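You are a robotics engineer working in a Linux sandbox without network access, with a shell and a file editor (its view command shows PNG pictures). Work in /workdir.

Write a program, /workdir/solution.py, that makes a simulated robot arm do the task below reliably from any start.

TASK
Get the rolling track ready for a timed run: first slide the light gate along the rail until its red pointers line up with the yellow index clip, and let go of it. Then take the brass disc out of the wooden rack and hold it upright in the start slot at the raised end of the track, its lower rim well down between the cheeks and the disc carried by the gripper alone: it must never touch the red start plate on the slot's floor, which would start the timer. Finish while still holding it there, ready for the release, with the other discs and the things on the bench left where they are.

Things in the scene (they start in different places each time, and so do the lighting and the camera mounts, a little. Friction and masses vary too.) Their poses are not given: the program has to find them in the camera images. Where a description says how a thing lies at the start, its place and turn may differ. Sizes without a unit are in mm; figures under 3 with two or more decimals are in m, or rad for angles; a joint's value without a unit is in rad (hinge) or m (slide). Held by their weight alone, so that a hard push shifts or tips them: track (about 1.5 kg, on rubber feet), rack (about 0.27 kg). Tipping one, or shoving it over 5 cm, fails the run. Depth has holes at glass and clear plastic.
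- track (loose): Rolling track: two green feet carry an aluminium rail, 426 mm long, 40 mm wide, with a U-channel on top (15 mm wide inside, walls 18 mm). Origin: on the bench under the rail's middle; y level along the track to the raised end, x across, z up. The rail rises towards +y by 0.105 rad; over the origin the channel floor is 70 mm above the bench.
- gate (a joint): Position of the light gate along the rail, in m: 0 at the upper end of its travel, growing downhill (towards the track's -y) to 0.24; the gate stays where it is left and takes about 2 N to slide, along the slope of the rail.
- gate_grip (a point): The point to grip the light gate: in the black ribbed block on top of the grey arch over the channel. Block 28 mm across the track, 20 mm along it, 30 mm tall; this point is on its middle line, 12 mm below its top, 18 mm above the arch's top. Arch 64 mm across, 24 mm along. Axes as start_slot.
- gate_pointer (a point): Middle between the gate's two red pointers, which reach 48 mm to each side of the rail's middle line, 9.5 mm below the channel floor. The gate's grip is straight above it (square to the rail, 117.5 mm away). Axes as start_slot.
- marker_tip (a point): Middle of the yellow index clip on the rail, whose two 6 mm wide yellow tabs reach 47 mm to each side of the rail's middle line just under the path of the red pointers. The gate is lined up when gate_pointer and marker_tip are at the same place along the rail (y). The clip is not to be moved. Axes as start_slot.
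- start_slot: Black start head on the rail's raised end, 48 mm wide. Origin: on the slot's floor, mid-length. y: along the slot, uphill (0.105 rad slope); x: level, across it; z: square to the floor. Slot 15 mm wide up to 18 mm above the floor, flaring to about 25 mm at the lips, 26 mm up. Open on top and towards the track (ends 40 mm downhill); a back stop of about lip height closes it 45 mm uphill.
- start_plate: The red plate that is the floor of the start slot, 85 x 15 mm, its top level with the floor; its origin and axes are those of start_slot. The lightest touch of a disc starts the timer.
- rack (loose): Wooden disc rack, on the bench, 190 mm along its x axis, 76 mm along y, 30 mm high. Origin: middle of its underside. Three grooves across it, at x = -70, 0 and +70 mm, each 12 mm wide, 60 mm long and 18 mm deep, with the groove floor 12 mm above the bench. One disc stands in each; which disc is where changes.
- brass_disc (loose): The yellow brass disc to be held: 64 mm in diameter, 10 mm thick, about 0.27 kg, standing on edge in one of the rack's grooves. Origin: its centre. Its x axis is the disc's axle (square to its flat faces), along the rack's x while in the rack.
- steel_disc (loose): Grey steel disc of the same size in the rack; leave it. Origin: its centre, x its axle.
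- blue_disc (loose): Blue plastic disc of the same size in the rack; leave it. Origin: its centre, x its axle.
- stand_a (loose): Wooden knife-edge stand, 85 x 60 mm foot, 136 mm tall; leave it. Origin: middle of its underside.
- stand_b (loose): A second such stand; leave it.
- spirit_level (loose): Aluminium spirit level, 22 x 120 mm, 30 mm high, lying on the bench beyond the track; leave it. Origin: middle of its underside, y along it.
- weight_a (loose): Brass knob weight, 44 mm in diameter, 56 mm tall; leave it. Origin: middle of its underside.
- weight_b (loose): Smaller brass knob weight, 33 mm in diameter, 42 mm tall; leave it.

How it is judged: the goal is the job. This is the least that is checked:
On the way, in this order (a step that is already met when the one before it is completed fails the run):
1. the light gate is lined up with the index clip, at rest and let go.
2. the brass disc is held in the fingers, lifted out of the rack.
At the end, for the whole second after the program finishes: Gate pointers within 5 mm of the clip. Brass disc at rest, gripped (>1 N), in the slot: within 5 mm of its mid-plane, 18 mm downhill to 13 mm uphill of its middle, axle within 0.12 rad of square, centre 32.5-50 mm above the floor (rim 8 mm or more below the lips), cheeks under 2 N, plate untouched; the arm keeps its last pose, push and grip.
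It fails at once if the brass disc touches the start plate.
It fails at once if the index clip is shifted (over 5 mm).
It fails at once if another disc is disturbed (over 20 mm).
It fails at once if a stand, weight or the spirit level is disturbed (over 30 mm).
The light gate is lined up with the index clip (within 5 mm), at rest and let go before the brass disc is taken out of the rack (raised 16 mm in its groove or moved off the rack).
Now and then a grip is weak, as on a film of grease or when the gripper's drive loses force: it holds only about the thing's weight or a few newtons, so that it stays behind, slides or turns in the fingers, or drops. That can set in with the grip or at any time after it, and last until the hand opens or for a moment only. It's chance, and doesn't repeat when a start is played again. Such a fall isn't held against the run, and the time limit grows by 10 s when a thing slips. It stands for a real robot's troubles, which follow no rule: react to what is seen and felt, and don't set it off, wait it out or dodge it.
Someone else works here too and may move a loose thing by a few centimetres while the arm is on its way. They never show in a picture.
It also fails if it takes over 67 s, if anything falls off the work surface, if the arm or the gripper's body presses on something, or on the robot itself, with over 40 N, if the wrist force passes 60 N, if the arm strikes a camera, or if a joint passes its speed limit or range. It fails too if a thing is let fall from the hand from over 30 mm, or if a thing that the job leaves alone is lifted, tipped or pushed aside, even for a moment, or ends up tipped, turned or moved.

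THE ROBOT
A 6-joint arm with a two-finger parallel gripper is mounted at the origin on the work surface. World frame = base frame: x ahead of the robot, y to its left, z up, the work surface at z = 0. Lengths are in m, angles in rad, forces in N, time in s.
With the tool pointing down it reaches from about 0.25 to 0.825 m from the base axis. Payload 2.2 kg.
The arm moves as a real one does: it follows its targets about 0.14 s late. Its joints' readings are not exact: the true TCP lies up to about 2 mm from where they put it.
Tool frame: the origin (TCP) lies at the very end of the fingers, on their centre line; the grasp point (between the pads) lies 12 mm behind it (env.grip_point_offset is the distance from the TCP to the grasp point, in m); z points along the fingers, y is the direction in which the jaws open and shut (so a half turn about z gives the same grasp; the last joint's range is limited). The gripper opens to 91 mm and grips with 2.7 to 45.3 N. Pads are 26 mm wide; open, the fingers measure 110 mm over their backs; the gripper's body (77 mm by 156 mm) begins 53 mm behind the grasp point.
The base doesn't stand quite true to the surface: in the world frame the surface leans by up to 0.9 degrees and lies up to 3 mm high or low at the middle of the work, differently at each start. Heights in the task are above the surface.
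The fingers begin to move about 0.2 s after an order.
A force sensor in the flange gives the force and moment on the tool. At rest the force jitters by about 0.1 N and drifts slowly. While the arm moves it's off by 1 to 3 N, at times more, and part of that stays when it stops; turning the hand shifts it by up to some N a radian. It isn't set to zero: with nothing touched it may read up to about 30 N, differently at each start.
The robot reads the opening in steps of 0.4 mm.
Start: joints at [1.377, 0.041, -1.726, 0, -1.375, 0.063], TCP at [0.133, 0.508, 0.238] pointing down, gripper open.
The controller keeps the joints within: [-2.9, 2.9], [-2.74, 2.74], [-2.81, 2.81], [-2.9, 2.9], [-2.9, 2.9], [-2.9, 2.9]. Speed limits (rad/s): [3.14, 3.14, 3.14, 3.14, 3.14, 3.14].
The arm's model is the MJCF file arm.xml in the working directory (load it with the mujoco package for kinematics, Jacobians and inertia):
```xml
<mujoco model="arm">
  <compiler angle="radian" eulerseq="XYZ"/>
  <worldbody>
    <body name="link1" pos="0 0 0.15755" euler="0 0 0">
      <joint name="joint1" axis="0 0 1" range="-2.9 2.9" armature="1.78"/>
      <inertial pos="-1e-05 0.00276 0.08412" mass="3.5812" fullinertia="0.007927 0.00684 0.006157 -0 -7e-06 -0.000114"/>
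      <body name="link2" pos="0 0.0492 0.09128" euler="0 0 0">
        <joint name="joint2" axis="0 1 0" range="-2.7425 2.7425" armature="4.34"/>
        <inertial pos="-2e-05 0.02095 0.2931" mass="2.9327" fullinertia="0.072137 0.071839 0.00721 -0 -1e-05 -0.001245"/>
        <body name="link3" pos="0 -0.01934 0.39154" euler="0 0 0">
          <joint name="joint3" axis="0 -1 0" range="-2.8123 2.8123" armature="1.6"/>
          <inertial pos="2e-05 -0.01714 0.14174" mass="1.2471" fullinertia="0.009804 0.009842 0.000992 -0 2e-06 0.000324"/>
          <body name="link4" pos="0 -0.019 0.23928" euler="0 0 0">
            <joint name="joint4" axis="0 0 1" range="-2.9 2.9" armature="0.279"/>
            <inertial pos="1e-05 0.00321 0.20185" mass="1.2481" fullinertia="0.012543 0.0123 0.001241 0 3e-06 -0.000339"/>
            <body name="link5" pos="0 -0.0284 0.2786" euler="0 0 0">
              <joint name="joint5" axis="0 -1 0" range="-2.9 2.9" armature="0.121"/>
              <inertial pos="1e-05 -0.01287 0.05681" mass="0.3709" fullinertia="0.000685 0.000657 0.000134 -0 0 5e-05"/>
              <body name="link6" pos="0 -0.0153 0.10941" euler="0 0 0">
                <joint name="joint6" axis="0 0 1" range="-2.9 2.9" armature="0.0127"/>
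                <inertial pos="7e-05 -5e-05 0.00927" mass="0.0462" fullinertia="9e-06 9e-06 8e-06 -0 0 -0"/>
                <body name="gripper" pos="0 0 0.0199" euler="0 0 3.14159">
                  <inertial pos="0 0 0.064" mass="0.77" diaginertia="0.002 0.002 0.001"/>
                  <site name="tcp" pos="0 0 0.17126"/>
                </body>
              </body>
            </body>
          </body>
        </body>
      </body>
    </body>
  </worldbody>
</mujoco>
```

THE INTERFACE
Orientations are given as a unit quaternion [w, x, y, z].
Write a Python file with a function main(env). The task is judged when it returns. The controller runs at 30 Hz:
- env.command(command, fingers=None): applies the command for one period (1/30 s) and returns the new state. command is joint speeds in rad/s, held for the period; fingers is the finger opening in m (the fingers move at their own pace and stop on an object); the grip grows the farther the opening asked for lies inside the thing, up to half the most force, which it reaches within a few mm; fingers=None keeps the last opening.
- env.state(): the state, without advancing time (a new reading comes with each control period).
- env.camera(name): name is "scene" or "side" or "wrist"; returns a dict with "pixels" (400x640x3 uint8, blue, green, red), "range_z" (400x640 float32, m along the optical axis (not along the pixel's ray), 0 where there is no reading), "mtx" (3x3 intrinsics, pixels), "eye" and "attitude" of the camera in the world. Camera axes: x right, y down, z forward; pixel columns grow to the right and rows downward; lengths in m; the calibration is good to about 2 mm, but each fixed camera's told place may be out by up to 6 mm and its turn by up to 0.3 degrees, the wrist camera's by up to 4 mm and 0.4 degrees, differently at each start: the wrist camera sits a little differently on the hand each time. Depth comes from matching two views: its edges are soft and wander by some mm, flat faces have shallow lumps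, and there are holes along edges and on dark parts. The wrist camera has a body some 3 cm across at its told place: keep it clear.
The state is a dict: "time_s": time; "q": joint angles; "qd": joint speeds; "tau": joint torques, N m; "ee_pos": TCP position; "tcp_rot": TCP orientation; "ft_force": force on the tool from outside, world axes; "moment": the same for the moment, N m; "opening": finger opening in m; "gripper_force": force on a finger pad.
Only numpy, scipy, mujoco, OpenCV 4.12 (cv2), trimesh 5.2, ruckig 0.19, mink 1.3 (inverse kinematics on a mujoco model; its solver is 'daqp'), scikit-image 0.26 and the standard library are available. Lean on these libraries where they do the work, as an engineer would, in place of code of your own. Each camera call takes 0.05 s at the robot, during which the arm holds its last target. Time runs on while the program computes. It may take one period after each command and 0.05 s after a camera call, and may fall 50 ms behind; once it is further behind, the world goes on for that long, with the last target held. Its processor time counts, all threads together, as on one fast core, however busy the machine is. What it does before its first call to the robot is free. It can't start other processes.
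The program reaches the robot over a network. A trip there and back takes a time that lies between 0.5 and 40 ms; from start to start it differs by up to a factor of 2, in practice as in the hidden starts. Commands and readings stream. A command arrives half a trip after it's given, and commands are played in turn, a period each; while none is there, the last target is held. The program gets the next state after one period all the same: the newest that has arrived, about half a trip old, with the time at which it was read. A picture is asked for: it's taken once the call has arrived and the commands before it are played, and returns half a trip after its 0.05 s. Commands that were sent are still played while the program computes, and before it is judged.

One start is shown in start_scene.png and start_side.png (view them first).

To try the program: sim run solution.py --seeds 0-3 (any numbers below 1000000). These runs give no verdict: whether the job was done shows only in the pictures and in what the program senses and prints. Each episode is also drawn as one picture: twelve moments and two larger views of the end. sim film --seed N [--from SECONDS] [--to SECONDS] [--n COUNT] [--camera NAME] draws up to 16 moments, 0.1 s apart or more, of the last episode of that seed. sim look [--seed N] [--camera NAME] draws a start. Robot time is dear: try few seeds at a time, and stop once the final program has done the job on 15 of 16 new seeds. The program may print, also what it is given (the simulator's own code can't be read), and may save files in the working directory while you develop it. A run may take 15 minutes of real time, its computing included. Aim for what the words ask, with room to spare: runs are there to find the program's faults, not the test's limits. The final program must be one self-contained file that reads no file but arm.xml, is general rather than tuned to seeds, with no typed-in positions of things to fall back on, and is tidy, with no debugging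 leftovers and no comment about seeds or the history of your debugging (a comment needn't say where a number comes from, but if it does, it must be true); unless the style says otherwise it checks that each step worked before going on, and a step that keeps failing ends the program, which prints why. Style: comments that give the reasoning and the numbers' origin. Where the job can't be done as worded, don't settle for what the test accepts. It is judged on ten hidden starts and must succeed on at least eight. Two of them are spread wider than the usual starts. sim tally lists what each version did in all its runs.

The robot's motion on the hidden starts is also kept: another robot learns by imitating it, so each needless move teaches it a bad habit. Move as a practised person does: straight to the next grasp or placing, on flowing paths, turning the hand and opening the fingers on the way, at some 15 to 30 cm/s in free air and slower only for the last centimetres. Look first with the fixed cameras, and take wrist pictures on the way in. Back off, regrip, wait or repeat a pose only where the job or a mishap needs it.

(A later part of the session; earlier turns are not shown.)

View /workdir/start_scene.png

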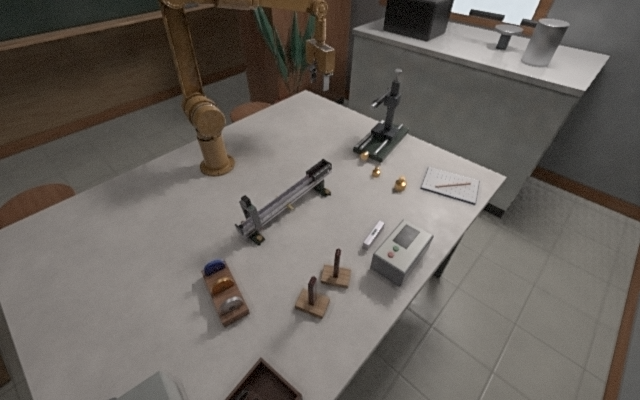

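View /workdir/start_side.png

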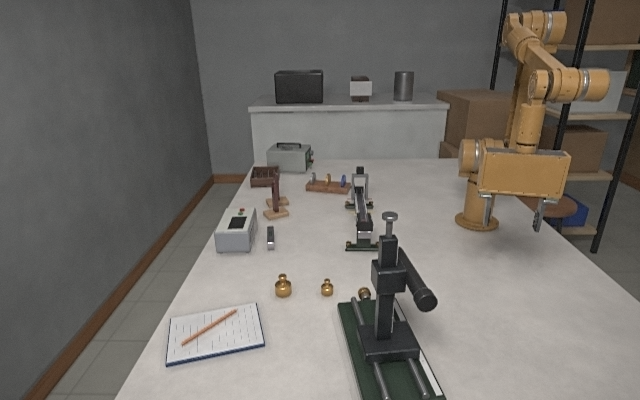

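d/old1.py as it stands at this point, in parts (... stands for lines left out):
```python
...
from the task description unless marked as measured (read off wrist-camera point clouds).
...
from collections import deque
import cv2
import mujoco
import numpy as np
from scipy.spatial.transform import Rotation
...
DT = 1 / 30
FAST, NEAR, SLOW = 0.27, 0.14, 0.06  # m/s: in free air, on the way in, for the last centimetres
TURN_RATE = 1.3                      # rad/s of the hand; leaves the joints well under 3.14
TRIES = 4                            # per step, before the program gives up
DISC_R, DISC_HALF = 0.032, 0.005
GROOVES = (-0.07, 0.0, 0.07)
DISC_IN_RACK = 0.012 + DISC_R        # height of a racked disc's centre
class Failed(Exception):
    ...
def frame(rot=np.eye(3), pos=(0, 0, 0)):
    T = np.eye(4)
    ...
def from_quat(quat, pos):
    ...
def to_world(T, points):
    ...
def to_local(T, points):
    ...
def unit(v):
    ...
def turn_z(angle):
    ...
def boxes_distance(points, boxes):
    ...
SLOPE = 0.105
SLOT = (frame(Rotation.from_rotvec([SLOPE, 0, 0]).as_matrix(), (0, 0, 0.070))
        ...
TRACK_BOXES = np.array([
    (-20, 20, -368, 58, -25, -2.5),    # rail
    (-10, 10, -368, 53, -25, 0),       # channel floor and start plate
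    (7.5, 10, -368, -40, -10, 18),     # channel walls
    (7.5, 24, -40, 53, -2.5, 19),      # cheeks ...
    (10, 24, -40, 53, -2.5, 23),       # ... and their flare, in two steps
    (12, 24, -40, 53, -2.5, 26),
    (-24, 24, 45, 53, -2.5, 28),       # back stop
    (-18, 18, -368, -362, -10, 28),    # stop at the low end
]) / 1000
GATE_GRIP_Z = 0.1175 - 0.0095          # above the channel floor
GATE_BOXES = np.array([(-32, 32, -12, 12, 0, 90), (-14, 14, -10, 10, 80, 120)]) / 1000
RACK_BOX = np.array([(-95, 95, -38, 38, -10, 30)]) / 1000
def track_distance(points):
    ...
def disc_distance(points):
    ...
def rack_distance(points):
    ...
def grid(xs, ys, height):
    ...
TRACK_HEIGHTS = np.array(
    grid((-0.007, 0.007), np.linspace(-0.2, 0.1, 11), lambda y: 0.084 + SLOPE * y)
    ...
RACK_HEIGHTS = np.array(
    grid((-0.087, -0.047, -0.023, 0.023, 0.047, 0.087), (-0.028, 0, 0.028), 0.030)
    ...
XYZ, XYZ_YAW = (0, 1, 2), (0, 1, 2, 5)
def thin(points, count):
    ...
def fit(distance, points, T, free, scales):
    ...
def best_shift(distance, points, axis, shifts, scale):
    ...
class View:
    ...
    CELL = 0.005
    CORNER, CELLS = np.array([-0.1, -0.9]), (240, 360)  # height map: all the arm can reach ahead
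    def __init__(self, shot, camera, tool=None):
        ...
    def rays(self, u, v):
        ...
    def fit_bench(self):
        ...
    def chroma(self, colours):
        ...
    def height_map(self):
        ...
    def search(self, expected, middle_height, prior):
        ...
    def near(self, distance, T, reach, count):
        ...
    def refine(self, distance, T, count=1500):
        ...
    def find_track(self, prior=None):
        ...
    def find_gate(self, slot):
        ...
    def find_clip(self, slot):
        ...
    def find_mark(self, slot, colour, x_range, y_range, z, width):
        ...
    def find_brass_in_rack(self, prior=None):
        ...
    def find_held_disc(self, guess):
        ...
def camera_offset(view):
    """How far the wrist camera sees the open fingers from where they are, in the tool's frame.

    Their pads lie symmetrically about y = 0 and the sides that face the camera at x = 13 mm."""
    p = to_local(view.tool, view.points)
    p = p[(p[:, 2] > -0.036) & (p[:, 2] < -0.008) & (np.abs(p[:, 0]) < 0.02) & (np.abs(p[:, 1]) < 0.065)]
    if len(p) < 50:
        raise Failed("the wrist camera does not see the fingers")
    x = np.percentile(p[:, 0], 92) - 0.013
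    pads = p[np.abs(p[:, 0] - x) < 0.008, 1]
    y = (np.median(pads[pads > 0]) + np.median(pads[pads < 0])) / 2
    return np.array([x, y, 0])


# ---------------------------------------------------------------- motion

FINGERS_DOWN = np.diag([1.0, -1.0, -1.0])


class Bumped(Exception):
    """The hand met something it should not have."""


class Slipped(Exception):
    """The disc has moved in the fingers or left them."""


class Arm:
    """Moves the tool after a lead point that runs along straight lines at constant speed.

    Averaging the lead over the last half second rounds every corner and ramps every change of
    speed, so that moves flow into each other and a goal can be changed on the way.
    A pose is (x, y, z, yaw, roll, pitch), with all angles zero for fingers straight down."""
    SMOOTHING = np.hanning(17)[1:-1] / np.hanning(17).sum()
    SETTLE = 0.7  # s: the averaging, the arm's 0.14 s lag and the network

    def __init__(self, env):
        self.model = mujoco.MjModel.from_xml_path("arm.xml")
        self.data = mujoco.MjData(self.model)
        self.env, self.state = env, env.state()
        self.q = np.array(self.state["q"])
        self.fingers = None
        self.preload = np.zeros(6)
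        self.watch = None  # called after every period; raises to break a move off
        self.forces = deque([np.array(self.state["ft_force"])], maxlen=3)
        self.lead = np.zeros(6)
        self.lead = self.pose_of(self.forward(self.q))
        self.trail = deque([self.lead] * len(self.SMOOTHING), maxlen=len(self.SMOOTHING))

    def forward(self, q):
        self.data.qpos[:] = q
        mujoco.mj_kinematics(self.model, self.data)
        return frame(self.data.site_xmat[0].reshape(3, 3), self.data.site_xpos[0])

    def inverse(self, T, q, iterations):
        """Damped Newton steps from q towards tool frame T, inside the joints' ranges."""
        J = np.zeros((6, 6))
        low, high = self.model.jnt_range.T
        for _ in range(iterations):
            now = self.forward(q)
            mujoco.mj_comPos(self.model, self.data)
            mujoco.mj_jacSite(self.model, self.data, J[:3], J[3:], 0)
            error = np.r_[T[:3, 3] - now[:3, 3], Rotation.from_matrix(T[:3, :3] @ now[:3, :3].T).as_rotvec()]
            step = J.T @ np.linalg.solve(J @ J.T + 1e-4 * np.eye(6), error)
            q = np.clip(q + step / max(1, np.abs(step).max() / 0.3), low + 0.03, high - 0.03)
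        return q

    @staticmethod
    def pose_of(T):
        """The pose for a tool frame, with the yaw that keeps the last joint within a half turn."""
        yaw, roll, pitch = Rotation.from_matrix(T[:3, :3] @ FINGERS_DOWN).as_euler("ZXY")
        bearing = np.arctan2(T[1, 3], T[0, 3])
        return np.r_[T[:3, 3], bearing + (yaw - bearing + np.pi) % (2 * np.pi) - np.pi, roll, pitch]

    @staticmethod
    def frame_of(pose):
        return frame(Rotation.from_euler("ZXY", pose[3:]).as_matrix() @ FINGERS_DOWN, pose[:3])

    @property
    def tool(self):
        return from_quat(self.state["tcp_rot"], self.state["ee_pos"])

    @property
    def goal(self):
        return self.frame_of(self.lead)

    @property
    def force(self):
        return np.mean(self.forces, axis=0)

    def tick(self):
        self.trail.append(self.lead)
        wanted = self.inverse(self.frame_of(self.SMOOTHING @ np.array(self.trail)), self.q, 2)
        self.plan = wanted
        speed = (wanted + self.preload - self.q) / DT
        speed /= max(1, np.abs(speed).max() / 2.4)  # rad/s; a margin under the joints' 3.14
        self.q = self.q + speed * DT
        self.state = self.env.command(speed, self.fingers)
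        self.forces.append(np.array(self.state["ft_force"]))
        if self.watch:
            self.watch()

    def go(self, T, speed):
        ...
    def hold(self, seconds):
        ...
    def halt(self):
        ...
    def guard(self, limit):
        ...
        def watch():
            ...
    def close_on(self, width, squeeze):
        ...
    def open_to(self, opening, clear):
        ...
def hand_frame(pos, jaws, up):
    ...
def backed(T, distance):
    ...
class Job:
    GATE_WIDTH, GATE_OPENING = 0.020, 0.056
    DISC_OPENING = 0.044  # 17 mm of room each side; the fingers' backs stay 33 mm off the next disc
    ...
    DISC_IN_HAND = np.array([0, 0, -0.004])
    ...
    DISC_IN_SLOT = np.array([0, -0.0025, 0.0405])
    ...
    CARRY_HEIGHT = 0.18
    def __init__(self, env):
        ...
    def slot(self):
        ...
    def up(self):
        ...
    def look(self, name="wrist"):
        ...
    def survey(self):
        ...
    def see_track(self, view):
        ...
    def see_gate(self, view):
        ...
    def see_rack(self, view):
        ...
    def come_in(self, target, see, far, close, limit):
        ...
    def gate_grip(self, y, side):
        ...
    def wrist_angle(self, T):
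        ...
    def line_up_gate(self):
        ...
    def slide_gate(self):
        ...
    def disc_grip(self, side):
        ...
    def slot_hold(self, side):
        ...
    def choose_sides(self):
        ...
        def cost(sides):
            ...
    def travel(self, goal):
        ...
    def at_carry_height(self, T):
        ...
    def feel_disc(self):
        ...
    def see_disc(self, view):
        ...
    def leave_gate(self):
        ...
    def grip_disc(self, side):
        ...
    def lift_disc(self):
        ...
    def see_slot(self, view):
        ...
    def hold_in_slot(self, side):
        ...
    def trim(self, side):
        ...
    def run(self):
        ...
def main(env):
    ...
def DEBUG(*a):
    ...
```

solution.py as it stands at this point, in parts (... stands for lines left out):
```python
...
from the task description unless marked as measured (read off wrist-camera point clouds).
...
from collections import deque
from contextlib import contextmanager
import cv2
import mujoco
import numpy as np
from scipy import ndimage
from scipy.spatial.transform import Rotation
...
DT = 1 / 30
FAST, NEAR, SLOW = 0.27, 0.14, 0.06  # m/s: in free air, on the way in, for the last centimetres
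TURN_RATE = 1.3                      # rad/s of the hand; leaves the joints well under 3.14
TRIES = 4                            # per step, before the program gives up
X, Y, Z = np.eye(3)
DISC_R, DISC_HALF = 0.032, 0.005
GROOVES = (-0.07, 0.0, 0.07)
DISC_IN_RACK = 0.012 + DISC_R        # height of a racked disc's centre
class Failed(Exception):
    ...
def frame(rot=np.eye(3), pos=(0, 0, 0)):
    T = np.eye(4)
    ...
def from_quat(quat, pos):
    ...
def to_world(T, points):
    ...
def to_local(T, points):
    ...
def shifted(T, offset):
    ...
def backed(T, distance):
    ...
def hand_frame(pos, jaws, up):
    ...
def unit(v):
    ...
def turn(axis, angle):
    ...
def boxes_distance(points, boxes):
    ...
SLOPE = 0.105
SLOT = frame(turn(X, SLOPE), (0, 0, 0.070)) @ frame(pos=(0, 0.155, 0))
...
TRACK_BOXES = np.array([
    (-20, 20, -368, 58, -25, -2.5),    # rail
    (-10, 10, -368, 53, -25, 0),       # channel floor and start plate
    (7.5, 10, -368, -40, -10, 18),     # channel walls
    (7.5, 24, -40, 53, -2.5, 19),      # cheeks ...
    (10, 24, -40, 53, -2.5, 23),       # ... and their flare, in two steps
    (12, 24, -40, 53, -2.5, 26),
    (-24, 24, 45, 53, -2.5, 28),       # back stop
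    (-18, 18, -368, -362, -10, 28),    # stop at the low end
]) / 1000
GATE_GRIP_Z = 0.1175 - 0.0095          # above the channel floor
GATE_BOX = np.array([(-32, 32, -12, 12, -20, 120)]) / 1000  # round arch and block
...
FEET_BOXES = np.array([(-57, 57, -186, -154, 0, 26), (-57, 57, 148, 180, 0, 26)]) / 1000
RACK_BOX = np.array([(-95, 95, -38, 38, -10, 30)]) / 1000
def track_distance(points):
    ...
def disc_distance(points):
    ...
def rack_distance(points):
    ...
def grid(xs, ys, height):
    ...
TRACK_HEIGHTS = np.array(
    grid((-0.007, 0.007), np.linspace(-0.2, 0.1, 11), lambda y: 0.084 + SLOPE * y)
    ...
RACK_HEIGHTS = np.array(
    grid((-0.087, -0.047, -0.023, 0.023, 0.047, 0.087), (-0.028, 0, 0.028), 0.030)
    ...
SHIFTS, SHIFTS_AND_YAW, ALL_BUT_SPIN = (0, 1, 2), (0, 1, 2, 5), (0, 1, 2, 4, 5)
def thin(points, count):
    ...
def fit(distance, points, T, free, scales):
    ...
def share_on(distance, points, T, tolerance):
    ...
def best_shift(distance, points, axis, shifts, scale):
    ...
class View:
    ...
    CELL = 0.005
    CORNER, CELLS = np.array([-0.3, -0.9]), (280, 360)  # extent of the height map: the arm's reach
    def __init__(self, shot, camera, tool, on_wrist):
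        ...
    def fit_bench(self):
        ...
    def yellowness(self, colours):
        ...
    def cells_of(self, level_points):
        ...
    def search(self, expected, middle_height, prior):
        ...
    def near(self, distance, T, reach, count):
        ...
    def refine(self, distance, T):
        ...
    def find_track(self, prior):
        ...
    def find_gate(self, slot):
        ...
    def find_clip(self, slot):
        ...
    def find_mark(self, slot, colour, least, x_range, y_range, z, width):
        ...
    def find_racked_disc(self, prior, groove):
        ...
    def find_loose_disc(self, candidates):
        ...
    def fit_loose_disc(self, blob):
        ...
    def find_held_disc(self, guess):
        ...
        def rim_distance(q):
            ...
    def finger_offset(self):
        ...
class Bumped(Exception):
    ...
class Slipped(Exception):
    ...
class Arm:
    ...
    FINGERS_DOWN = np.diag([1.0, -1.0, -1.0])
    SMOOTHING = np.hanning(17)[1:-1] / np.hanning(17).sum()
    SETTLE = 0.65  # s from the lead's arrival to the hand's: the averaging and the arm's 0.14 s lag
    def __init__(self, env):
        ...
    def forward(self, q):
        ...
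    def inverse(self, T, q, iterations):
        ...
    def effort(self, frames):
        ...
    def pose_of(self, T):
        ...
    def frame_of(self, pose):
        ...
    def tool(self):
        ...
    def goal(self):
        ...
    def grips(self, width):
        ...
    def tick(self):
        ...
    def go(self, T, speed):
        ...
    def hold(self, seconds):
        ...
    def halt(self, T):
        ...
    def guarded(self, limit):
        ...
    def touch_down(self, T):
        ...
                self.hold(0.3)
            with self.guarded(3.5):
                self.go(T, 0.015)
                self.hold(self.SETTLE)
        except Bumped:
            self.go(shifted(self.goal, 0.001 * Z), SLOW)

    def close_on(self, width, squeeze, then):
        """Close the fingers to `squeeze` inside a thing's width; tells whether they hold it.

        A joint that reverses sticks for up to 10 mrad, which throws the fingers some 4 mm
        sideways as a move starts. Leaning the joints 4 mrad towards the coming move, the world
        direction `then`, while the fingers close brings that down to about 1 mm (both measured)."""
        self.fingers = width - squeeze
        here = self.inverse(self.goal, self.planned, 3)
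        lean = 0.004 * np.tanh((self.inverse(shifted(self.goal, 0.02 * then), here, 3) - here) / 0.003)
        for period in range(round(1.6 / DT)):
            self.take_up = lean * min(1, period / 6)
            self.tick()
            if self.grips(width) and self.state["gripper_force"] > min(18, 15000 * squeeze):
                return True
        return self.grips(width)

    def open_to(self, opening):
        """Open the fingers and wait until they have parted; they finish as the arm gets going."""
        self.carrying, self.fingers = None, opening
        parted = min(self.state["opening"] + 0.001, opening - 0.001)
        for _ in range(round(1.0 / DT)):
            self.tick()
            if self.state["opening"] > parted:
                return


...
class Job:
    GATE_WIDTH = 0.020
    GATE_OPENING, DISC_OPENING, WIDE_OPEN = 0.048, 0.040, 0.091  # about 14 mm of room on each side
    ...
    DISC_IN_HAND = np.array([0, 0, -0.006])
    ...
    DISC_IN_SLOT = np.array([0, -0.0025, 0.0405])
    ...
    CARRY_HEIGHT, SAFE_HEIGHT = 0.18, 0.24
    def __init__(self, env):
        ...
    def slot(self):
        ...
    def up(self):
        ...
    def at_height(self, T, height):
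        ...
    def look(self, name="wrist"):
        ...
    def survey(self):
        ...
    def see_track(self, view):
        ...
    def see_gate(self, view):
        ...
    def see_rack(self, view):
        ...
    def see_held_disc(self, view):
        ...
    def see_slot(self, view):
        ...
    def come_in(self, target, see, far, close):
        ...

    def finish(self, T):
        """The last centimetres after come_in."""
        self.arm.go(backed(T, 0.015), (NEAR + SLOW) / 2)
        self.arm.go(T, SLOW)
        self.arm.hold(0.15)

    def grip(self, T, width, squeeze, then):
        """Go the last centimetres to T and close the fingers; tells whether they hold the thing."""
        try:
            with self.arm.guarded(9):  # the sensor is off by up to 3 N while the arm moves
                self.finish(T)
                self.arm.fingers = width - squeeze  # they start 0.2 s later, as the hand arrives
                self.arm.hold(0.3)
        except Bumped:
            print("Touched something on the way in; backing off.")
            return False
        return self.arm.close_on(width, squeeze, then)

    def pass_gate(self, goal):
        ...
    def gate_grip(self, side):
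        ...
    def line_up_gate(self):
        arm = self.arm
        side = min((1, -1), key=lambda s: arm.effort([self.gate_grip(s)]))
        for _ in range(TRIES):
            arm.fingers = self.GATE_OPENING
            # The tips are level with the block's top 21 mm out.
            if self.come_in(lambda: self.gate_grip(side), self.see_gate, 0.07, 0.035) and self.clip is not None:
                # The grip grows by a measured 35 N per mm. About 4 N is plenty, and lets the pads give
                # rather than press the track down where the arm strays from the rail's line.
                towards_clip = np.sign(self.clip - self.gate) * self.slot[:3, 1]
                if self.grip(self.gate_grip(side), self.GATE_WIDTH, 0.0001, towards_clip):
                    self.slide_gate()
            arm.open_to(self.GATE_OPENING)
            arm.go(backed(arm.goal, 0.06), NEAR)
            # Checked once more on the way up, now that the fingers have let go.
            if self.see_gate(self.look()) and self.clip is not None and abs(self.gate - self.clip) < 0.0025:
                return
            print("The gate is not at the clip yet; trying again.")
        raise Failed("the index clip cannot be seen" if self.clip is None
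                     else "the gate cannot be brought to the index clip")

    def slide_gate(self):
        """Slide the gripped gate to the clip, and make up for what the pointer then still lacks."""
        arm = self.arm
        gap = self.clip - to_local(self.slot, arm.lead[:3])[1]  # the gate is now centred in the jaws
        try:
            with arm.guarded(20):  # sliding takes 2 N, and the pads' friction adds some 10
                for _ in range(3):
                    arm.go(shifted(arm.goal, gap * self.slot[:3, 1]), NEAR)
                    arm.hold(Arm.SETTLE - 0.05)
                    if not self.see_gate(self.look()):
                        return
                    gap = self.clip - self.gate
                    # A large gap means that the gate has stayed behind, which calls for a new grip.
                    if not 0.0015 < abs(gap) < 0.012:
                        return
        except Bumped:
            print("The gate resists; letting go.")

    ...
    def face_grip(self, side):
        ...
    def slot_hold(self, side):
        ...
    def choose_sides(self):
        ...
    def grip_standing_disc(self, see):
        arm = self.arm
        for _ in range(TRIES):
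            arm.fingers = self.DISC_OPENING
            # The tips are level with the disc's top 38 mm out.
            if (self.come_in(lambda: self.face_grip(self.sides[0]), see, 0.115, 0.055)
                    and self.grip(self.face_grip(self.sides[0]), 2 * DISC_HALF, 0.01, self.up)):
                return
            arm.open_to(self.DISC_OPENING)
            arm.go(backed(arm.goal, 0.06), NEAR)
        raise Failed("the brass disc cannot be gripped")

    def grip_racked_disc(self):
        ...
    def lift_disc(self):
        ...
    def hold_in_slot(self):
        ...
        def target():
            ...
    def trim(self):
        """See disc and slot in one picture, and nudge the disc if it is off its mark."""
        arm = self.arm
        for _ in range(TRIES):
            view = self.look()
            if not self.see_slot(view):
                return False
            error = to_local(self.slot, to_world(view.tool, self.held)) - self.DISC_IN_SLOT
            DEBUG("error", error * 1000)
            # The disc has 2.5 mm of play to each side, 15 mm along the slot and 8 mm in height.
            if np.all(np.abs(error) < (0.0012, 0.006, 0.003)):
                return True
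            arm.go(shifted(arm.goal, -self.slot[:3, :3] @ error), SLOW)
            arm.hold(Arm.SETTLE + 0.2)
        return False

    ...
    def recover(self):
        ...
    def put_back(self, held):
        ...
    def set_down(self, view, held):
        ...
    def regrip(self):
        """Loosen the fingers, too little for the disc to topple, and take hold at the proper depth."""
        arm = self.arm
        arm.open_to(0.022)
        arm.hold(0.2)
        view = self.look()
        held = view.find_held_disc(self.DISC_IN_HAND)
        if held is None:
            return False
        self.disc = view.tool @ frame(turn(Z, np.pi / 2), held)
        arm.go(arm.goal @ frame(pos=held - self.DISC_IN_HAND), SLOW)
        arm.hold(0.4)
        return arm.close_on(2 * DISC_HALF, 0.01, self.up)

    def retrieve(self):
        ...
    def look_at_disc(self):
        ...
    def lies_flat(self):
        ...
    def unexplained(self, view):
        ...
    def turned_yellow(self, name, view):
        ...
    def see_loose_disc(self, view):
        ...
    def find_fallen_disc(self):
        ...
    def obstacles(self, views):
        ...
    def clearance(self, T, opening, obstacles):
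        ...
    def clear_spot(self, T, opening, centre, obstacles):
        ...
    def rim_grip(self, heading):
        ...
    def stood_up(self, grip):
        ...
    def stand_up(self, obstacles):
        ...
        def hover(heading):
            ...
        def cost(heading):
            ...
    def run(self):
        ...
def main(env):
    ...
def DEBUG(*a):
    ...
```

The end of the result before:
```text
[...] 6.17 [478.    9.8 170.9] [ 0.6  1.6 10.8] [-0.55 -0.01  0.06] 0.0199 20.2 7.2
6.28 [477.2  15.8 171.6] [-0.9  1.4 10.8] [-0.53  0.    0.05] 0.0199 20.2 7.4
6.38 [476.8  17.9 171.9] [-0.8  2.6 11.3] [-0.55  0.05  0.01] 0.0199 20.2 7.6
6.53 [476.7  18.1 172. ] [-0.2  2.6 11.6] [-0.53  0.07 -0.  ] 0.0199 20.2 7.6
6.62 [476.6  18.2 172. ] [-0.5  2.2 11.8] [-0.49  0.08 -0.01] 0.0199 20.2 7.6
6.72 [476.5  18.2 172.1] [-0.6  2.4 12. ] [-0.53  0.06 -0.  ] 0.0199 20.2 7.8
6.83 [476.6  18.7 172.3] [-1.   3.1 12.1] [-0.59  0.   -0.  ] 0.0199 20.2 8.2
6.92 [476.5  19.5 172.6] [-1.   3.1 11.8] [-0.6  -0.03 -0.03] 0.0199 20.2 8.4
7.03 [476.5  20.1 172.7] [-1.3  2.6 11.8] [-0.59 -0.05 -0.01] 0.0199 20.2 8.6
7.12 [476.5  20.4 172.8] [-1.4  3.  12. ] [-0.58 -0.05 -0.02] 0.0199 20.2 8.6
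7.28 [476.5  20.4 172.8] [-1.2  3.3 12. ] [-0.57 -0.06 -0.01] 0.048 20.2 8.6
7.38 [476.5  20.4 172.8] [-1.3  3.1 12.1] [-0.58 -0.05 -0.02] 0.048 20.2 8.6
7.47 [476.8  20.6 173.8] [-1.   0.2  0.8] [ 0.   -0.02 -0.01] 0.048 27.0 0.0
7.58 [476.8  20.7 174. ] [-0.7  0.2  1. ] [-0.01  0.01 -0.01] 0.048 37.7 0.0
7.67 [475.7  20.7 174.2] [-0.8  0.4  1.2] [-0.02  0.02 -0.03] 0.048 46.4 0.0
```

```bash
cd /workdir; python - <<'E'
import re
s=open('solution.py').read()
def rep(a,b):
    global s
    assert s.count(a)==1,a
    s=s.replace(a,b)
def between(a,b,new):
    global s
    i=s.index(a);j=s.index(b,i);s=s[:i]+new+s[j:]
between("            if self.come_in(lambda: self.gate_grip","            arm.open_to(self.GATE_OPENING)",'''            if (self.come_in(lambda: self.gate_grip(side), self.see_gate, 0.07, 0.035) and self.clip is not None
                    and self.grip(self.gate_grip(side), self.GATE_WIDTH, firm=False)):
                self.slide_gate()
''')
between("        gap = self.clip - to_local(self.slot, arm.lead[:3])[1]","                    arm.hold(Arm.SETTLE - 0.05)",'''        # The arm strays up to 4 mm from the rail's line where a joint reverses, and clamped pads
        # would pass that on to the track. Eased off the block they only push it along.
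        play = 0.0004
        arm.fingers = self.GATE_WIDTH + 2 * play
        gap = self.clip - to_local(self.slot, arm.lead[:3])[1]  # the gate is now centred in the jaws
        try:
            with arm.guarded(10):  # sliding takes 2 N; much more would shove the track
                for _ in range(3):
                    arm.go(shifted(arm.goal, (gap + np.copysign(play, gap)) * self.slot[:3, 1]), NEAR)
''')
between("    def close_on(","    def open_to",'''    @staticmethod
    def squeeze(firm):
        """How far inside a thing to ask for: the grip grows by a measured 35 N per mm, to 22.6 N."""
        return 0.01 if firm else 0.0001

    def close_on(self, width, firm=True):
        """Close the fingers on a thing, firmly if it is to be lifted; tells whether they hold it.

        A joint that reverses sticks for up to 10 mrad, which throws the fingers some 4 mm
        sideways as a lift starts. Leaning the joints 4 mrad towards the lift while the fingers
        close brings that down to about 1 mm (both measured)."""
        self.fingers = width - self.squeeze(firm)
        here = self.inverse(self.goal, self.planned, 3)
        lean = 0.004 * np.tanh((self.inverse(shifted(self.goal, 0.02 * Z), here, 3) - here) / 0.003)
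        for period in range(round(1.6 / DT)):
            if firm:
                self.take_up = lean * min(1, period / 6)
            self.tick()
            if self.grips(width) and self.state["gripper_force"] > (18 if firm else 1):
                return True
        return self.grips(width)

''')
rep("def grip(self, T, width, squeeze, then):","def grip(self, T, width, firm=True):")
rep("self.arm.fingers = width - squeeze  #","self.arm.fingers = width - Arm.squeeze(firm)  #")
rep("close_on(width, squeeze, then)","close_on(width, firm)")
s=s.replace(", 0.01, self.up)",")")
rep("(0.0012, 0.006, 0.003)","(0.0013, 0.006, 0.003)")
open('d/debug.py','w').write(s)
s=s[:s.index("\n\ndef DEBUG")]
s=''.join(l for l in s.splitlines(True) if 'DEBUG(' not in l)
open('solution.py','w').write(s)
E
cat solution.py; awk 'length>115' solution.py | wc -l
```

```text
"""Line the light gate up with the index clip, then hold the brass disc in the start slot.

The fixed scene camera gives a first fix on the track and the rack. Wrist pictures taken on the
way in refine it by fitting the parts' shapes to the depth points. Lengths are in m; sizes come
from the task description unless marked as measured (read off wrist-camera point clouds).
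"""
from collections import deque
from contextlib import contextmanager

import cv2
import mujoco
import numpy as np
from scipy import ndimage
from scipy.spatial.transform import Rotation

cv2.setNumThreads(1)

DT = 1 / 30
FAST, NEAR, SLOW = 0.27, 0.14, 0.06  # m/s: in free air, on the way in, for the last centimetres
TURN_RATE = 1.3                      # rad/s of the hand; leaves the joints well under 3.14
TRIES = 4                            # per step, before the program gives up

X, Y, Z = np.eye(3)
DISC_R, DISC_HALF = 0.032, 0.005
GROOVES = (-0.07, 0.0, 0.07)
DISC_IN_RACK = 0.012 + DISC_R        # height of a racked disc's centre


class Failed(Exception):
    """A step cannot be completed; the message says why."""


# ---------------------------------------------------------------- frames

def frame(rot=np.eye(3), pos=(0, 0, 0)):
    T = np.eye(4)
    T[:3, :3], T[:3, 3] = rot, pos
    return T


def from_quat(quat, pos):
    return frame(Rotation.from_quat(quat, scalar_first=True).as_matrix(), pos)


def to_world(T, points):
    return np.asarray(points) @ T[:3, :3].T + T[:3, 3]


def to_local(T, points):
    return (np.asarray(points) - T[:3, 3]) @ T[:3, :3]


def shifted(T, offset):
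    return frame(pos=offset) @ T


def backed(T, distance):
    """Tool frame T drawn back along the fingers."""
    return T @ frame(pos=(0, 0, -distance))


def hand_frame(pos, jaws, up):
    """The tool frame at pos that opens along `jaws` and points as nearly against `up` as it can."""
    x = unit(np.cross(up, jaws))
    return frame(np.c_[x, jaws, np.cross(x, jaws)], pos)


def unit(v):
    return v / np.linalg.norm(v)


def turn(axis, angle):
    return Rotation.from_rotvec(angle * np.asarray(axis)).as_matrix()


# ---------------------------------------------------------------- shapes, as signed distances

def boxes_distance(points, boxes):
    """Distance to a union of boxes, each (x0, x1, y0, y1, z0, z1), mirrored in x."""
    x, y, z = np.abs(points[:, 0]), points[:, 1], points[:, 2]
    b = boxes.T[:, :, None]
    dx, dy, dz = (np.maximum(b[2 * i] - v, v - b[2 * i + 1]) for i, v in enumerate((x, y, z)))
    outside = np.sqrt(np.maximum(dx, 0) ** 2 + np.maximum(dy, 0) ** 2 + np.maximum(dz, 0) ** 2)
    return (outside + np.minimum(np.maximum(np.maximum(dx, dy), dz), 0)).min(axis=0)


# The slot's frame in the track's; the slot's middle is a measured 155 mm up from the rail's.
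SLOPE = 0.105
SLOT = frame(turn(X, SLOPE), (0, 0, 0.070)) @ frame(pos=(0, 0.155, 0))

# In mm, in the slot's frame. Wall and stop thicknesses and the rail's top are measured.
TRACK_BOXES = np.array([
    (-20, 20, -368, 58, -25, -2.5),    # rail
    (-10, 10, -368, 53, -25, 0),       # channel floor and start plate
    (7.5, 10, -368, -40, -10, 18),     # channel walls
    (7.5, 24, -40, 53, -2.5, 19),      # cheeks ...
    (10, 24, -40, 53, -2.5, 23),       # ... and their flare, in two steps
    (12, 24, -40, 53, -2.5, 26),
    (-24, 24, 45, 53, -2.5, 28),       # back stop
    (-18, 18, -368, -362, -10, 28),    # stop at the low end
]) / 1000
GATE_GRIP_Z = 0.1175 - 0.0095          # above the channel floor
GATE_BOX = np.array([(-32, 32, -12, 12, -20, 120)]) / 1000  # round arch and block
# The feet with their brass knobs, measured, in the track's frame.
FEET_BOXES = np.array([(-57, 57, -186, -154, 0, 26), (-57, 57, 148, 180, 0, 26)]) / 1000
RACK_BOX = np.array([(-95, 95, -38, 38, -10, 30)]) / 1000


def track_distance(points):
    return boxes_distance(to_local(SLOT, points), TRACK_BOXES)


def disc_distance(points):
    radial = np.hypot(points[:, 1], points[:, 2]) - DISC_R
    axial = np.abs(points[:, 0]) - DISC_HALF
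    return (np.hypot(np.maximum(radial, 0), np.maximum(axial, 0))
            + np.minimum(np.maximum(radial, axial), 0))


def rack_distance(points):
    nearest_groove = np.clip(np.round(points[:, 0] / GROOVES[2]), -1, 1) * GROOVES[2]
    on_disc = points - (0, 0, DISC_IN_RACK)
    on_disc[:, 0] -= nearest_groove
    return np.minimum(boxes_distance(points, RACK_BOX), disc_distance(on_disc))


def grid(xs, ys, height):
    return [(x, y, height(y) if callable(height) else height) for x in xs for y in ys]


# Heights expected on and around each thing, for the coarse search; the zeros are bare bench.
TRACK_HEIGHTS = np.array(
    grid((-0.007, 0.007), np.linspace(-0.2, 0.1, 11), lambda y: 0.084 + SLOPE * y)
    + grid((-0.015, 0.015), np.linspace(0.12, 0.195, 6), lambda y: 0.096 + SLOPE * y)
    + grid((-0.04, 0.04), np.linspace(-0.14, 0.1, 7), 0)
    + grid((-0.01, 0, 0.01), (-0.24, -0.228, 0.225, 0.237), 0))
RACK_HEIGHTS = np.array(
    grid((-0.087, -0.047, -0.023, 0.023, 0.047, 0.087), (-0.028, 0, 0.028), 0.030)
    + grid(GROOVES, (-0.012, -0.004, 0.004, 0.012), 0.072)
    + grid(np.linspace(-0.08, 0.08, 5), (-0.052, 0.052), 0)
    + grid((-0.11, 0.11), (-0.025, 0, 0.025), 0))

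# Which of a shape's own axes a fit may move: 0 to 2 are shifts, 3 to 5 are turns.
SHIFTS, SHIFTS_AND_YAW, ALL_BUT_SPIN = (0, 1, 2), (0, 1, 2, 5), (0, 1, 2, 4, 5)


def thin(points, count):
    """At most `count` of the points, picked at random so that no image pattern biases a fit."""
    if len(points) <= count:
        return points
    return points[np.random.default_rng(0).choice(len(points), count, replace=False)]


def fit(distance, points, T, free, scales):
    """Gauss-Newton fit of a shape's pose T to points, over the `free` ones of its own six axes.

    Points further off than the current scale hardly count, so clutter and the smeared depth
    along edges drop out as the scale shrinks."""
    free, eps = list(free), 2e-4
    for scale in scales:
        p = to_local(T, points)
        d = distance(p)
        normal = np.stack([distance(p + eps * e) - d for e in np.eye(3)], axis=1) / eps
        J = np.hstack([normal, np.cross(p, normal)])[:, free]
        weighted = J.T / (1 + (d / scale) ** 2) ** 2
        damping = np.diag(np.array([1, 1, 1, 1e-3, 1e-3, 1e-3])[free])
        step = np.zeros(6)
        step[free] = np.linalg.solve(weighted @ J + damping, weighted @ d)
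        T = T @ frame(Rotation.from_rotvec(step[3:]).as_matrix(), step[:3])
    return T


def share_on(distance, points, T, tolerance):
    """The share of the points that lie on the surface of a shape at pose T."""
    return np.mean(np.abs(distance(to_local(T, points))) < tolerance)


def best_shift(distance, points, axis, shifts, scale):
    """The shift of a shape along one direction that puts most points on its surface."""
    moved = points[None] - shifts[:, None, None] * np.asarray(axis)
    d = distance(moved.reshape(-1, 3)).reshape(len(shifts), -1)
    return shifts[np.argmax((1 / (1 + (d / scale) ** 2)).sum(axis=1))]


# ---------------------------------------------------------------- pictures

class View:
    """One picture as coloured world points, with the bench's plane as this picture shows it."""
    CELL = 0.005
    CORNER, CELLS = np.array([-0.3, -0.9]), (280, 360)  # extent of the height map: the arm's reach

    def __init__(self, shot, camera, tool, on_wrist):
        self.camera, self.tool, self.on_wrist = camera, tool, on_wrist
        self.K, self.pixels, self.depth = shot["mtx"], shot["pixels"], shot["range_z"]
        self.noise = 0.001 if on_wrist else 0.003  # measured scatter on flat faces, rounded up
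        # Points on depth jumps float between two surfaces: drop those steeper than about 84 deg.
        box = np.ones((3, 3), np.uint8)
        jump = cv2.dilate(self.depth, box) - cv2.erode(np.where(self.depth > 0, self.depth, 9), box)
        v, u = np.nonzero((self.depth > 0) & (self.depth < 2.2) & (jump < 18 * self.depth / self.K[0, 0]))
        self.skip = 3 if on_wrist else 1  # close up a third will do; slantwise, to miss no column
        used = (u + v) % self.skip == 0
        v, u = v[used], u[used]
        rays = np.c_[u, v, np.ones(len(u))] @ np.linalg.inv(self.K).T
        self.index = v, u
        self.points = to_world(camera, rays * self.depth[v, u, None])
        self.colours = self.pixels[v, u]
        self.bench = self.fit_bench()
        self.level = to_local(self.bench, self.points)
        height = self.level[:, 2]
        # The bench is near neutral grey, so it shows the colour of the light.
        self.white = np.median(self.colours[np.abs(height) < 0.003][::16], axis=0)
        x, y, z = to_local(tool, self.points).T
        margin = 4 * self.noise
        is_hand = (((z < -0.06) & (np.hypot(x, y) < 0.11))
                   | ((z < margin) & (np.abs(x) < 0.013 + margin) & (np.abs(y) < 0.055 + margin)))
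        self.scenery = (height < 0.21) & ~is_hand  # nothing of interest is taller than the gate
        self.standing = self.scenery & (height > 0.006)

    def fit_bench(self):
        p = self.points[::7]
        p = p[(np.abs(p[:, 2]) < 0.025) & (np.hypot(p[:, 0], p[:, 1]) < 0.95)]
        if len(p) < 200:
            raise Failed("the bench is not in the picture")
        A = np.c_[p[:, :2], np.ones(len(p))]
        plane = np.array([0, 0, np.median(p[:, 2])])
        for band in (0.01, 0.005, 0.003, 0.003):
            on = np.abs(A @ plane - p[:, 2]) < band
            plane = np.linalg.lstsq(A[on], p[on, 2], rcond=None)[0]
        z, x = unit(np.array([-plane[0], -plane[1], 1])), unit(np.array([1, 0, plane[0]]))
        return frame(np.c_[x, np.cross(z, x), z], (0, 0, plane[2]))

    def yellowness(self, colours):
        """Green's share less blue's, with the light's tint taken out.

        Measured on the discs: 0.06 to 0.13 for brass, up to 0.05 for steel, negative for blue."""
        blue, green, red = ((colours + 4.0) / (self.white + 4.0)).T  # the 4 calms dark pixels' noise
        return (green - blue) / (blue + green + red)

    def cells_of(self, level_points):
        cells = np.floor((level_points[..., :2] - self.CORNER) / self.CELL).astype(int)
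        return np.clip(cells, 0, np.array(self.CELLS) - 1)

    def search(self, expected, middle_height, prior):
        """Coarse pose of a thing: where the height map is most like the `expected` heights.

        With a prior only its surroundings are tried: 7 cm and 0.3 rad, for a thing someone moved."""
        p = self.level[self.scenery]
        heights = np.full(self.CELLS, -1, np.float32)
        np.maximum.at(heights, tuple(self.cells_of(p).T), p[:, 2].astype(np.float32))
        heights = np.where(heights > -1, heights, cv2.dilate(heights, np.ones((2, 2), np.uint8)))
        if prior is None:
            low, high = middle_height
            cells = np.argwhere((heights[::2, ::2] > low) & (heights[::2, ::2] < high)) * 2
            yaws = np.arange(-np.pi, np.pi, 0.06)
        else:
            T = np.linalg.inv(self.bench) @ prior
            heading = np.arctan2(T[1, 0], T[0, 0])
            on_bench = self.bench @ frame(turn(Z, heading), (*T[:2, 3], 0))
            cells = self.cells_of(T[:3, 3]) + np.mgrid[-14:15, -14:15].reshape(2, -1).T
            yaws = heading + 0.06 * np.arange(-5, 6)
        if len(cells) == 0:
            return None
        stride, wanted = np.array([self.CELLS[1], 1]), expected[:, 2].astype(np.float32)
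        costs = []
        for yaw in yaws:
            offsets = np.round((expected @ turn(Z, yaw).T)[:, :2] / self.CELL).astype(int)
            found = heights.take((cells @ stride)[:, None] + offsets @ stride, mode="clip")
            # A difference of 15 mm is a full miss; hidden cells say little either way.
            miss = np.minimum(np.abs(found - wanted) / 0.015, 1)
            costs.append(np.where(found > -1, miss, 0.45).mean(axis=1))
        i, j = np.unravel_index(np.argmin(costs), (len(yaws), len(cells)))
        T = self.bench @ frame(turn(Z, yaws[i]), (*(self.CORNER + (cells[j] + 0.5) * self.CELL), 0))
        if prior is not None and np.linalg.norm((T - prior)[:2, 3]) < 0.012 and T[:3, 0] @ prior[:3, 0] > 0.997:
            return on_bench  # within the search's own steps of the prior, which is the finer start
        return T

    def near(self, distance, T, reach, count):
        p = thin(self.points[self.standing], 8 * count)
        return thin(p[distance(to_local(T, p)) < reach], count)

    def refine(self, distance, T):
        """Fit a thing standing on the bench; None unless the points near it lie on its surface."""
        for widest in (0.006, 0.003, 0.003):  # until it has settled
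            points, start = self.near(distance, T, 0.012, 1500), T
            if len(points) < 100:
                return None
            T = fit(distance, points, T, SHIFTS_AND_YAW, np.geomspace(widest, self.noise, 8))
            if np.abs(to_local(T, points) - to_local(start, points)).max() < self.noise:
                break
        share = share_on(distance, points, T, 2.5 * self.noise)
        return T if share > 0.7 else None

    def find_track(self, prior):
        T = self.search(TRACK_HEIGHTS, (0.06, 0.1), prior)
        if T is None:
            return None
        points = self.near(track_distance, T, 0.03, 400)
        T = fit(track_distance, points, T, (0, 2, 5), (0.008, 0.006, 0.004, 0.003))
        # The rail looks alike all along, so its place lengthwise is found by trying shifts.
        uphill = SLOT[:3, 1]
        shift = best_shift(track_distance, to_local(T, points), uphill,
                           np.arange(-0.06, 0.061, 0.002), 2 * self.noise)
        return self.refine(track_distance, T @ frame(pos=shift * uphill))

    def find_gate(self, slot):
        """The gate's y in the slot's frame: that of its pointer, or failing that of its block."""
        p = to_local(slot, self.points[self.standing])
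        p = p[(np.abs(p[:, 0]) < 0.025) & (p[:, 1] > -0.38) & (p[:, 1] < -0.04)
              & (p[:, 2] > 0.08) & (p[:, 2] < 0.13)]  # the arch's top is 90 mm up, the block's 120
        if len(p) < 10:
            return None
        top = p[p[:, 2] > 0.112]
        y = np.mean(np.percentile((top if len(top) >= 10 else p)[:, 1], (8, 92)))
        if not self.on_wrist:
            return y
        # The pointer shows between the arch's side and its own tip, as red over green.
        pointer = self.find_mark(slot, (0, -1, 1), 0.016, (0.035, 0.046), (y - 0.008, y + 0.008), -0.0095, 0.003)
        return y if pointer is None else pointer

    def find_clip(self, slot):
        """The clip's y in the slot's frame; its tabs, green over blue, lie a measured 13 mm down."""
        return self.find_mark(slot, (-1, 1, 0), 0.05, (0.026, 0.045), (-0.35, -0.06), -0.013, 0.006)

    def find_mark(self, slot, colour, least, x_range, y_range, z, width):
        """The y of a thin coloured bar that sticks out from the rail's sides, or None.
< truncated lines 326-909 >
...EAR)
        raise Failed("the disc cannot be lowered into the slot")

    def trim(self):
        """See disc and slot in one picture, and nudge the disc if it is off its mark."""
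        arm = self.arm
        for _ in range(TRIES):
            view = self.look()
            if not self.see_slot(view):
                return False
            error = to_local(self.slot, to_world(view.tool, self.held)) - self.DISC_IN_SLOT
            # The disc has 2.5 mm of play to each side, 15 mm along the slot and 8 mm in height.
            if np.all(np.abs(error) < (0.0013, 0.006, 0.003)):
                return True
            arm.go(shifted(arm.goal, -self.slot[:3, :3] @ error), SLOW)
            arm.hold(Arm.SETTLE + 0.2)
        return False

    # ------------------------------------------------------------ after a slip

    def recover(self):
        """Get a fresh grip on the disc, whether it is still in the fingers or not."""
        arm = self.arm
        arm.carrying = None
        lifting = np.hypot(*(arm.tool[:2, 3] - self.disc[:2, 3])) < 0.012
        # Lifting on would draw the fingers off the disc, and lowering on would bring it to the plate.
        if lifting or to_local(self.track, arm.lead[:3])[2] < self.CARRY_HEIGHT - 0.01:
            arm.halt(arm.forward(arm.planned))
            if not lifting:
                arm.go(self.at_height(arm.goal, self.CARRY_HEIGHT), NEAR)
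        arm.hold(0.25)
        view = self.look()
        held = view.find_held_disc(self.DISC_IN_HAND) if arm.grips(2 * DISC_HALF) else None
        if held is not None and held[2] < 0.024:  # lower than that, the tips are on its very edge
            print("The grip on the disc is weak; setting it down for a new one.")
            if (self.put_back(held) if lifting else self.set_down(view, held)) and self.regrip():
                return
        print("The disc has left the fingers; looking for it.")
        self.retrieve()

    def put_back(self, held):
        """Lower the disc straight back to where it stood, unless it has stayed there anyway."""
        arm = self.arm
        raised = (to_world(arm.tool, held) - self.disc[:3, 3]) @ self.up
        if raised > 0.003:
            T = self.face_grip(self.sides[0]) @ frame(pos=self.DISC_IN_HAND - held)
            arm.go(backed(T, min(raised, 0.045)), NEAR)  # in line with the groove before entering it
            arm.touch_down(T)
        return arm.grips(2 * DISC_HALF)

    def set_down(self, view, held):
        """Stand the slipping disc on the nearest clear spot of the bench."""
        arm = self.arm
        self.disc = view.tool @ frame(turn(Z, np.pi / 2), held)
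        T = self.at_height(arm.goal, DISC_R + held[2] - 0.001)
        obstacles = self.obstacles([view, self.look("scene")])
        T = self.clear_spot(T, self.DISC_OPENING, to_world(T, held), obstacles) @ T
        self.pass_gate(self.at_height(T, self.CARRY_HEIGHT))
        arm.go(self.at_height(T, self.CARRY_HEIGHT), NEAR)
        arm.go(shifted(T, 0.06 * Z), NEAR)
        # It may have slid further on the way.
        now = self.look().find_held_disc(held) if arm.grips(2 * DISC_HALF) else None
        if now is None:
            return False
        T = T @ frame(pos=held - now)
        arm.go(shifted(T, 0.02 * Z), NEAR)
        arm.touch_down(T)
        return arm.grips(2 * DISC_HALF)

    def regrip(self):
        """Loosen the fingers, too little for the disc to topple, and take hold at the proper depth."""
        arm = self.arm
        arm.open_to(0.022)
        arm.hold(0.2)
        view = self.look()
        held = view.find_held_disc(self.DISC_IN_HAND)
        if held is None:
            return False
        self.disc = view.tool @ frame(turn(Z, np.pi / 2), held)
        arm.go(arm.goal @ frame(pos=held - self.DISC_IN_HAND), SLOW)
        arm.hold(0.4)
        return arm.close_on(2 * DISC_HALF)

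    def retrieve(self):
        """Find the disc, stand it up if it lies flat, and grip it by its faces."""
        arm = self.arm
        arm.open_to(self.DISC_OPENING)
        for _ in range(TRIES):
            # Most often it has stayed in its groove, or has dropped back into it.
            if self.see_rack(self.look()):
                self.grip_standing_disc(self.see_rack)
                return
            upright = hand_frame(arm.lead[:3], unit(arm.goal[:3, 1] * (1, 1, 0)), Z)
            arm.go(self.at_height(upright, self.SAFE_HEIGHT), FAST)
            view = self.find_fallen_disc()
            if view is None:  # seen only from afar
                view = self.look_at_disc()
            if view is not None and self.lies_flat:
                stood = self.stand_up(self.obstacles([view, self.look("scene")]))
                view = self.look_at_disc() if stood else None
            if view is not None and not self.lies_flat:
                self.choose_sides()
                arm.go(self.at_height(self.face_grip(self.sides[0]), self.SAFE_HEIGHT), FAST)
                self.grip_standing_disc(self.see_loose_disc)
                return
        raise Failed("the fallen disc cannot be stood up and gripped")

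    def look_at_disc(self):
        """Go over the fallen disc for a close picture; returns it if the disc is in it."""
        arm = self.arm
        if self.lies_flat:
            T = hand_frame(self.disc[:3, 3], unit(np.cross(self.disc[:3, 3], Z)), Z)
        else:
            self.choose_sides()
            T = self.face_grip(self.sides[0])
        T = self.at_height(T, self.SAFE_HEIGHT)
        if np.isinf(arm.effort([T])):
            raise Failed("the fallen disc is out of reach")
        arm.go(T, FAST)
        arm.hold(0.3)
        view = self.look()
        return view if self.see_loose_disc(view) else None

    @property
    def lies_flat(self):
        """Whether the disc leans by more than 30 degrees, too far for a grip on its faces."""
        return abs(self.disc[:3, 0] @ self.up) > 0.5

    def unexplained(self, view):
        """Which of a view's points belong neither to track and gate nor to the rack and its discs."""
        world = view.points[view.standing]
        p, margin = to_local(self.rack, world), 0.003 + view.noise
        rack = np.where(np.abs(p[:, 0] - self.groove) < 0.035, boxes_distance(p, RACK_BOX), rack_distance(p))
        gate = boxes_distance(to_local(self.slot, world) - self.gate * Y, GATE_BOX)
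        p = to_local(self.track, world)
        mask = view.standing.copy()
        mask[view.standing] = np.min([rack, gate, track_distance(p), boxes_distance(p, FEET_BOXES)], axis=0) > margin
        return mask

    def turned_yellow(self, name, view):
        """Which of a fixed camera's points are yellower than at the start; from afar shape says little."""
        return view.yellowness(view.colours) - view.yellowness(self.first_pixels[name][view.index]) > 0.025

    def see_loose_disc(self, view):
        """Update the fallen disc's pose from a close view, keeping its axle's sense."""
        around = np.linalg.norm(view.points - self.disc[:3, 3], axis=1) < 0.12
        _, disc = view.find_loose_disc(around & self.unexplained(view))
        if disc is not None:
            self.disc = disc if disc[:3, 0] @ self.disc[:3, 0] > 0 else disc @ frame(turn(Z, np.pi))
        return disc is not None

    def find_fallen_disc(self):
        """Watch until the disc is seen at rest, as it may roll on.

        Returns the wrist camera's view if that shows it, None if only a fixed camera does."""
        arm, last = self.arm, None
        lookouts = [0.8 * T[:3, 3] for T in (self.slot, self.track, self.rack)]  # on the robot's side
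        for attempt in range(1, 19):
            arm.hold(0.3)
            close = self.look()
            _, found = close.find_loose_disc(self.unexplained(close))
            if found is None:
                close, views = None, {name: self.look(name) for name in ("scene", "side")}
                _, found = max((view.find_loose_disc(self.unexplained(view) & self.turned_yellow(name, view))
                                for name, view in views.items()), key=lambda result: result[0])
            if found is not None and last is not None and np.linalg.norm((found - last)[:3, 3]) < 0.007:
                self.disc = found
                return close
            if found is None and attempt % 3 == 0 and lookouts:  # hidden: look from somewhere else
                arm.go(self.at_height(frame(arm.goal[:3, :3], lookouts.pop(0)), self.SAFE_HEIGHT), FAST)
                arm.hold(0.3)
            last = found
        raise Failed("the fallen disc is nowhere to be seen at rest")

    def obstacles(self, views):
        """Points of everything that stands on the bench, but for the brass disc."""
        points = np.vstack([thin(v.points[v.standing & (v.level[:, 2] > 0.008)], 6000) for v in views])
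        return points[disc_distance(to_local(self.disc, points)) > 0.015]

    def clearance(self, T, opening, obstacles):
        """The room round the hand at T and on its way in along the fingers."""
        inner, outer = opening / 2, opening / 2 + 0.01
        hand = np.array([(-0.013, 0.013, inner, outer, -0.2, 0), (-0.013, 0.013, -outer, -inner, -0.2, 0),
                         (-0.039, 0.039, -0.078, 0.078, -0.35, -0.064)])
        p = to_local(T, obstacles)
        p = p[np.hypot(p[:, 0], p[:, 1]) < 0.14]
        to_camera = np.linalg.norm(p - self.mount[:3, 3], axis=1) - 0.02
        room = np.sort(np.minimum(boxes_distance(p, hand), to_camera))
        return room[2] if len(room) > 2 else np.inf  # a stray point or two is not a thing

    def clear_spot(self, T, opening, centre, obstacles):
        """The least level shift and turn that give room to the hand at T and the disc at `centre`."""
        obstacles = obstacles[np.linalg.norm((obstacles - centre)[:, :2], axis=1) < 0.5]
        for radius in np.arange(0, 0.3, 0.04):
            for angle in np.linspace(0, 2 * np.pi, 12 if radius else 1, endpoint=False):
                spot = centre + self.track[:3, :3] @ turn(Z, angle) @ (radius * X)
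                apart = np.linalg.norm((obstacles - spot)[:, :2], axis=1)
                if not 0.35 < np.hypot(*spot[:2]) < 0.68 or np.sum(apart < 0.09) > 2:
                    continue
                for twist in (0, 0.8, -0.8, 1.6, -1.6):
                    move = frame(turn(self.up, twist), spot) @ frame(pos=-centre)
                    if (self.clearance(move @ T, opening, obstacles) > 0.02
                            and self.arm.effort([self.at_height(move @ T, self.SAFE_HEIGHT), move @ T]) < np.inf):
                        return move
        raise Failed("there is no clear spot to stand the disc on")

    def rim_grip(self, heading):
        """The tool frame that grips the lying disc across its rim, jaws along `heading`.

        The hand leans 45 degrees, camera on top, so that a quarter turn the other way stands the
        disc up. The pads' lower corners reach to 1 mm above its underside, on its diameter."""
        face = self.disc[:3, 0] * np.sign(self.disc[:3, 0] @ self.up)
        jaws = unit(heading - (heading @ face) * face)
        T = hand_frame(self.disc[:3, 3] - 0.004 * face, jaws, face)
        return T @ frame(turn(Y, np.pi / 4)) @ frame(pos=0.013 * X)

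    def stood_up(self, grip):
        """Where a rim grip goes, and the disc with it, when the disc is stood up on the spot."""
        in_hand = np.linalg.inv(grip) @ self.disc
        jaws = unit(grip[:3, 1] - (grip[:3, 1] @ self.up) * self.up)
        T = hand_frame(np.zeros(3), jaws, self.up) @ frame(turn(Y, -np.pi / 4))
        T = shifted(T, self.at_height(self.disc, DISC_R - 0.001)[:3, 3] - to_world(T, in_hand[:3, 3]))
        return T, T @ in_hand

    def stand_up(self, obstacles):
        """Stand the lying disc on its rim; tells whether it was set down as planned."""
        arm = self.arm
        print("The disc lies flat; standing it up.")

        above_support = obstacles[(obstacles - self.disc[:3, 3]) @ self.up > 0]  # it may lie on the rack

        def hover(heading):
            return self.at_height(backed(self.rim_grip(heading), 0.08), self.SAFE_HEIGHT)

        def cost(heading):
            grip = self.rim_grip(heading)
            room = self.clearance(grip, self.WIDE_OPEN, above_support)
            if room < 0.003:
                return np.inf
            return arm.effort([hover(heading), grip]) + 300 * max(0, 0.03 - room)  # 1 cm is worth 3 rad
        headings = [turn(Z, angle) @ X for angle in np.linspace(0, 2 * np.pi, 24, endpoint=False)]
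        costs = [cost(heading) for heading in headings]
        if np.isinf(min(costs)):
            raise Failed("the fallen disc lies where the hand cannot get at it")
        heading = headings[np.argmin(costs)]

        arm.fingers = self.WIDE_OPEN
        arm.go(hover(heading), FAST)
        if not self.come_in(lambda: self.rim_grip(heading), self.see_loose_disc, 0.08, 0.05):
            return False
        grip = self.rim_grip(heading)
        arm.go(shifted(grip, 0.018 * Z), NEAR)
        arm.touch_down(grip)
        gripped = arm.close_on(2 * DISC_R)
        if gripped:
            down, disc = self.stood_up(grip)
            move = self.clear_spot(down, self.WIDE_OPEN, disc[:3, 3], obstacles)
            down, self.disc = move @ down, move @ disc
            # Turn it low down where the hand has room all round, else above everything.
            roomy = np.sum(np.linalg.norm((obstacles - disc[:3, 3])[:, :2], axis=1) < 0.12) < 3
            height = 0.07 if roomy and np.allclose(move, np.eye(4)) else self.SAFE_HEIGHT
            arm.go(self.at_height(arm.goal, height), NEAR)
            arm.go(self.at_height(down, height), FAST)
            arm.go(shifted(down, 0.02 * Z), NEAR)
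            gripped = arm.grips(2 * DISC_R)
            if gripped:
                arm.touch_down(down)
        arm.open_to(self.WIDE_OPEN)
        arm.hold(0.1)
        arm.go(backed(arm.goal, 0.07), NEAR)
        arm.go(self.at_height(arm.goal, 0.14), FAST)
        return gripped

    # ------------------------------------------------------------ all of it

    def run(self):
        self.survey()
        self.line_up_gate()
        take_disc = self.grip_racked_disc
        for _ in range(TRIES + 1):
            try:
                take_disc()
                self.lift_disc()
                self.hold_in_slot()
                return
            except Slipped:
                take_disc = self.recover
        raise Failed("the disc keeps slipping in the fingers")


def main(env):
    try:
        job = Job(env)
        with job.arm.guarded(30):  # last resort, well above the sensor's drift and under the 40 N limit
            job.run()
        print("Done: the gate is at the clip and the brass disc is held in the start slot.")
    except Failed as why:
        print(f"Stopped: {why}.")
    except Bumped:
        job.arm.carrying = None
        job.arm.hold(0.2)
        print("Stopped: the hand ran into something.")
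1
```

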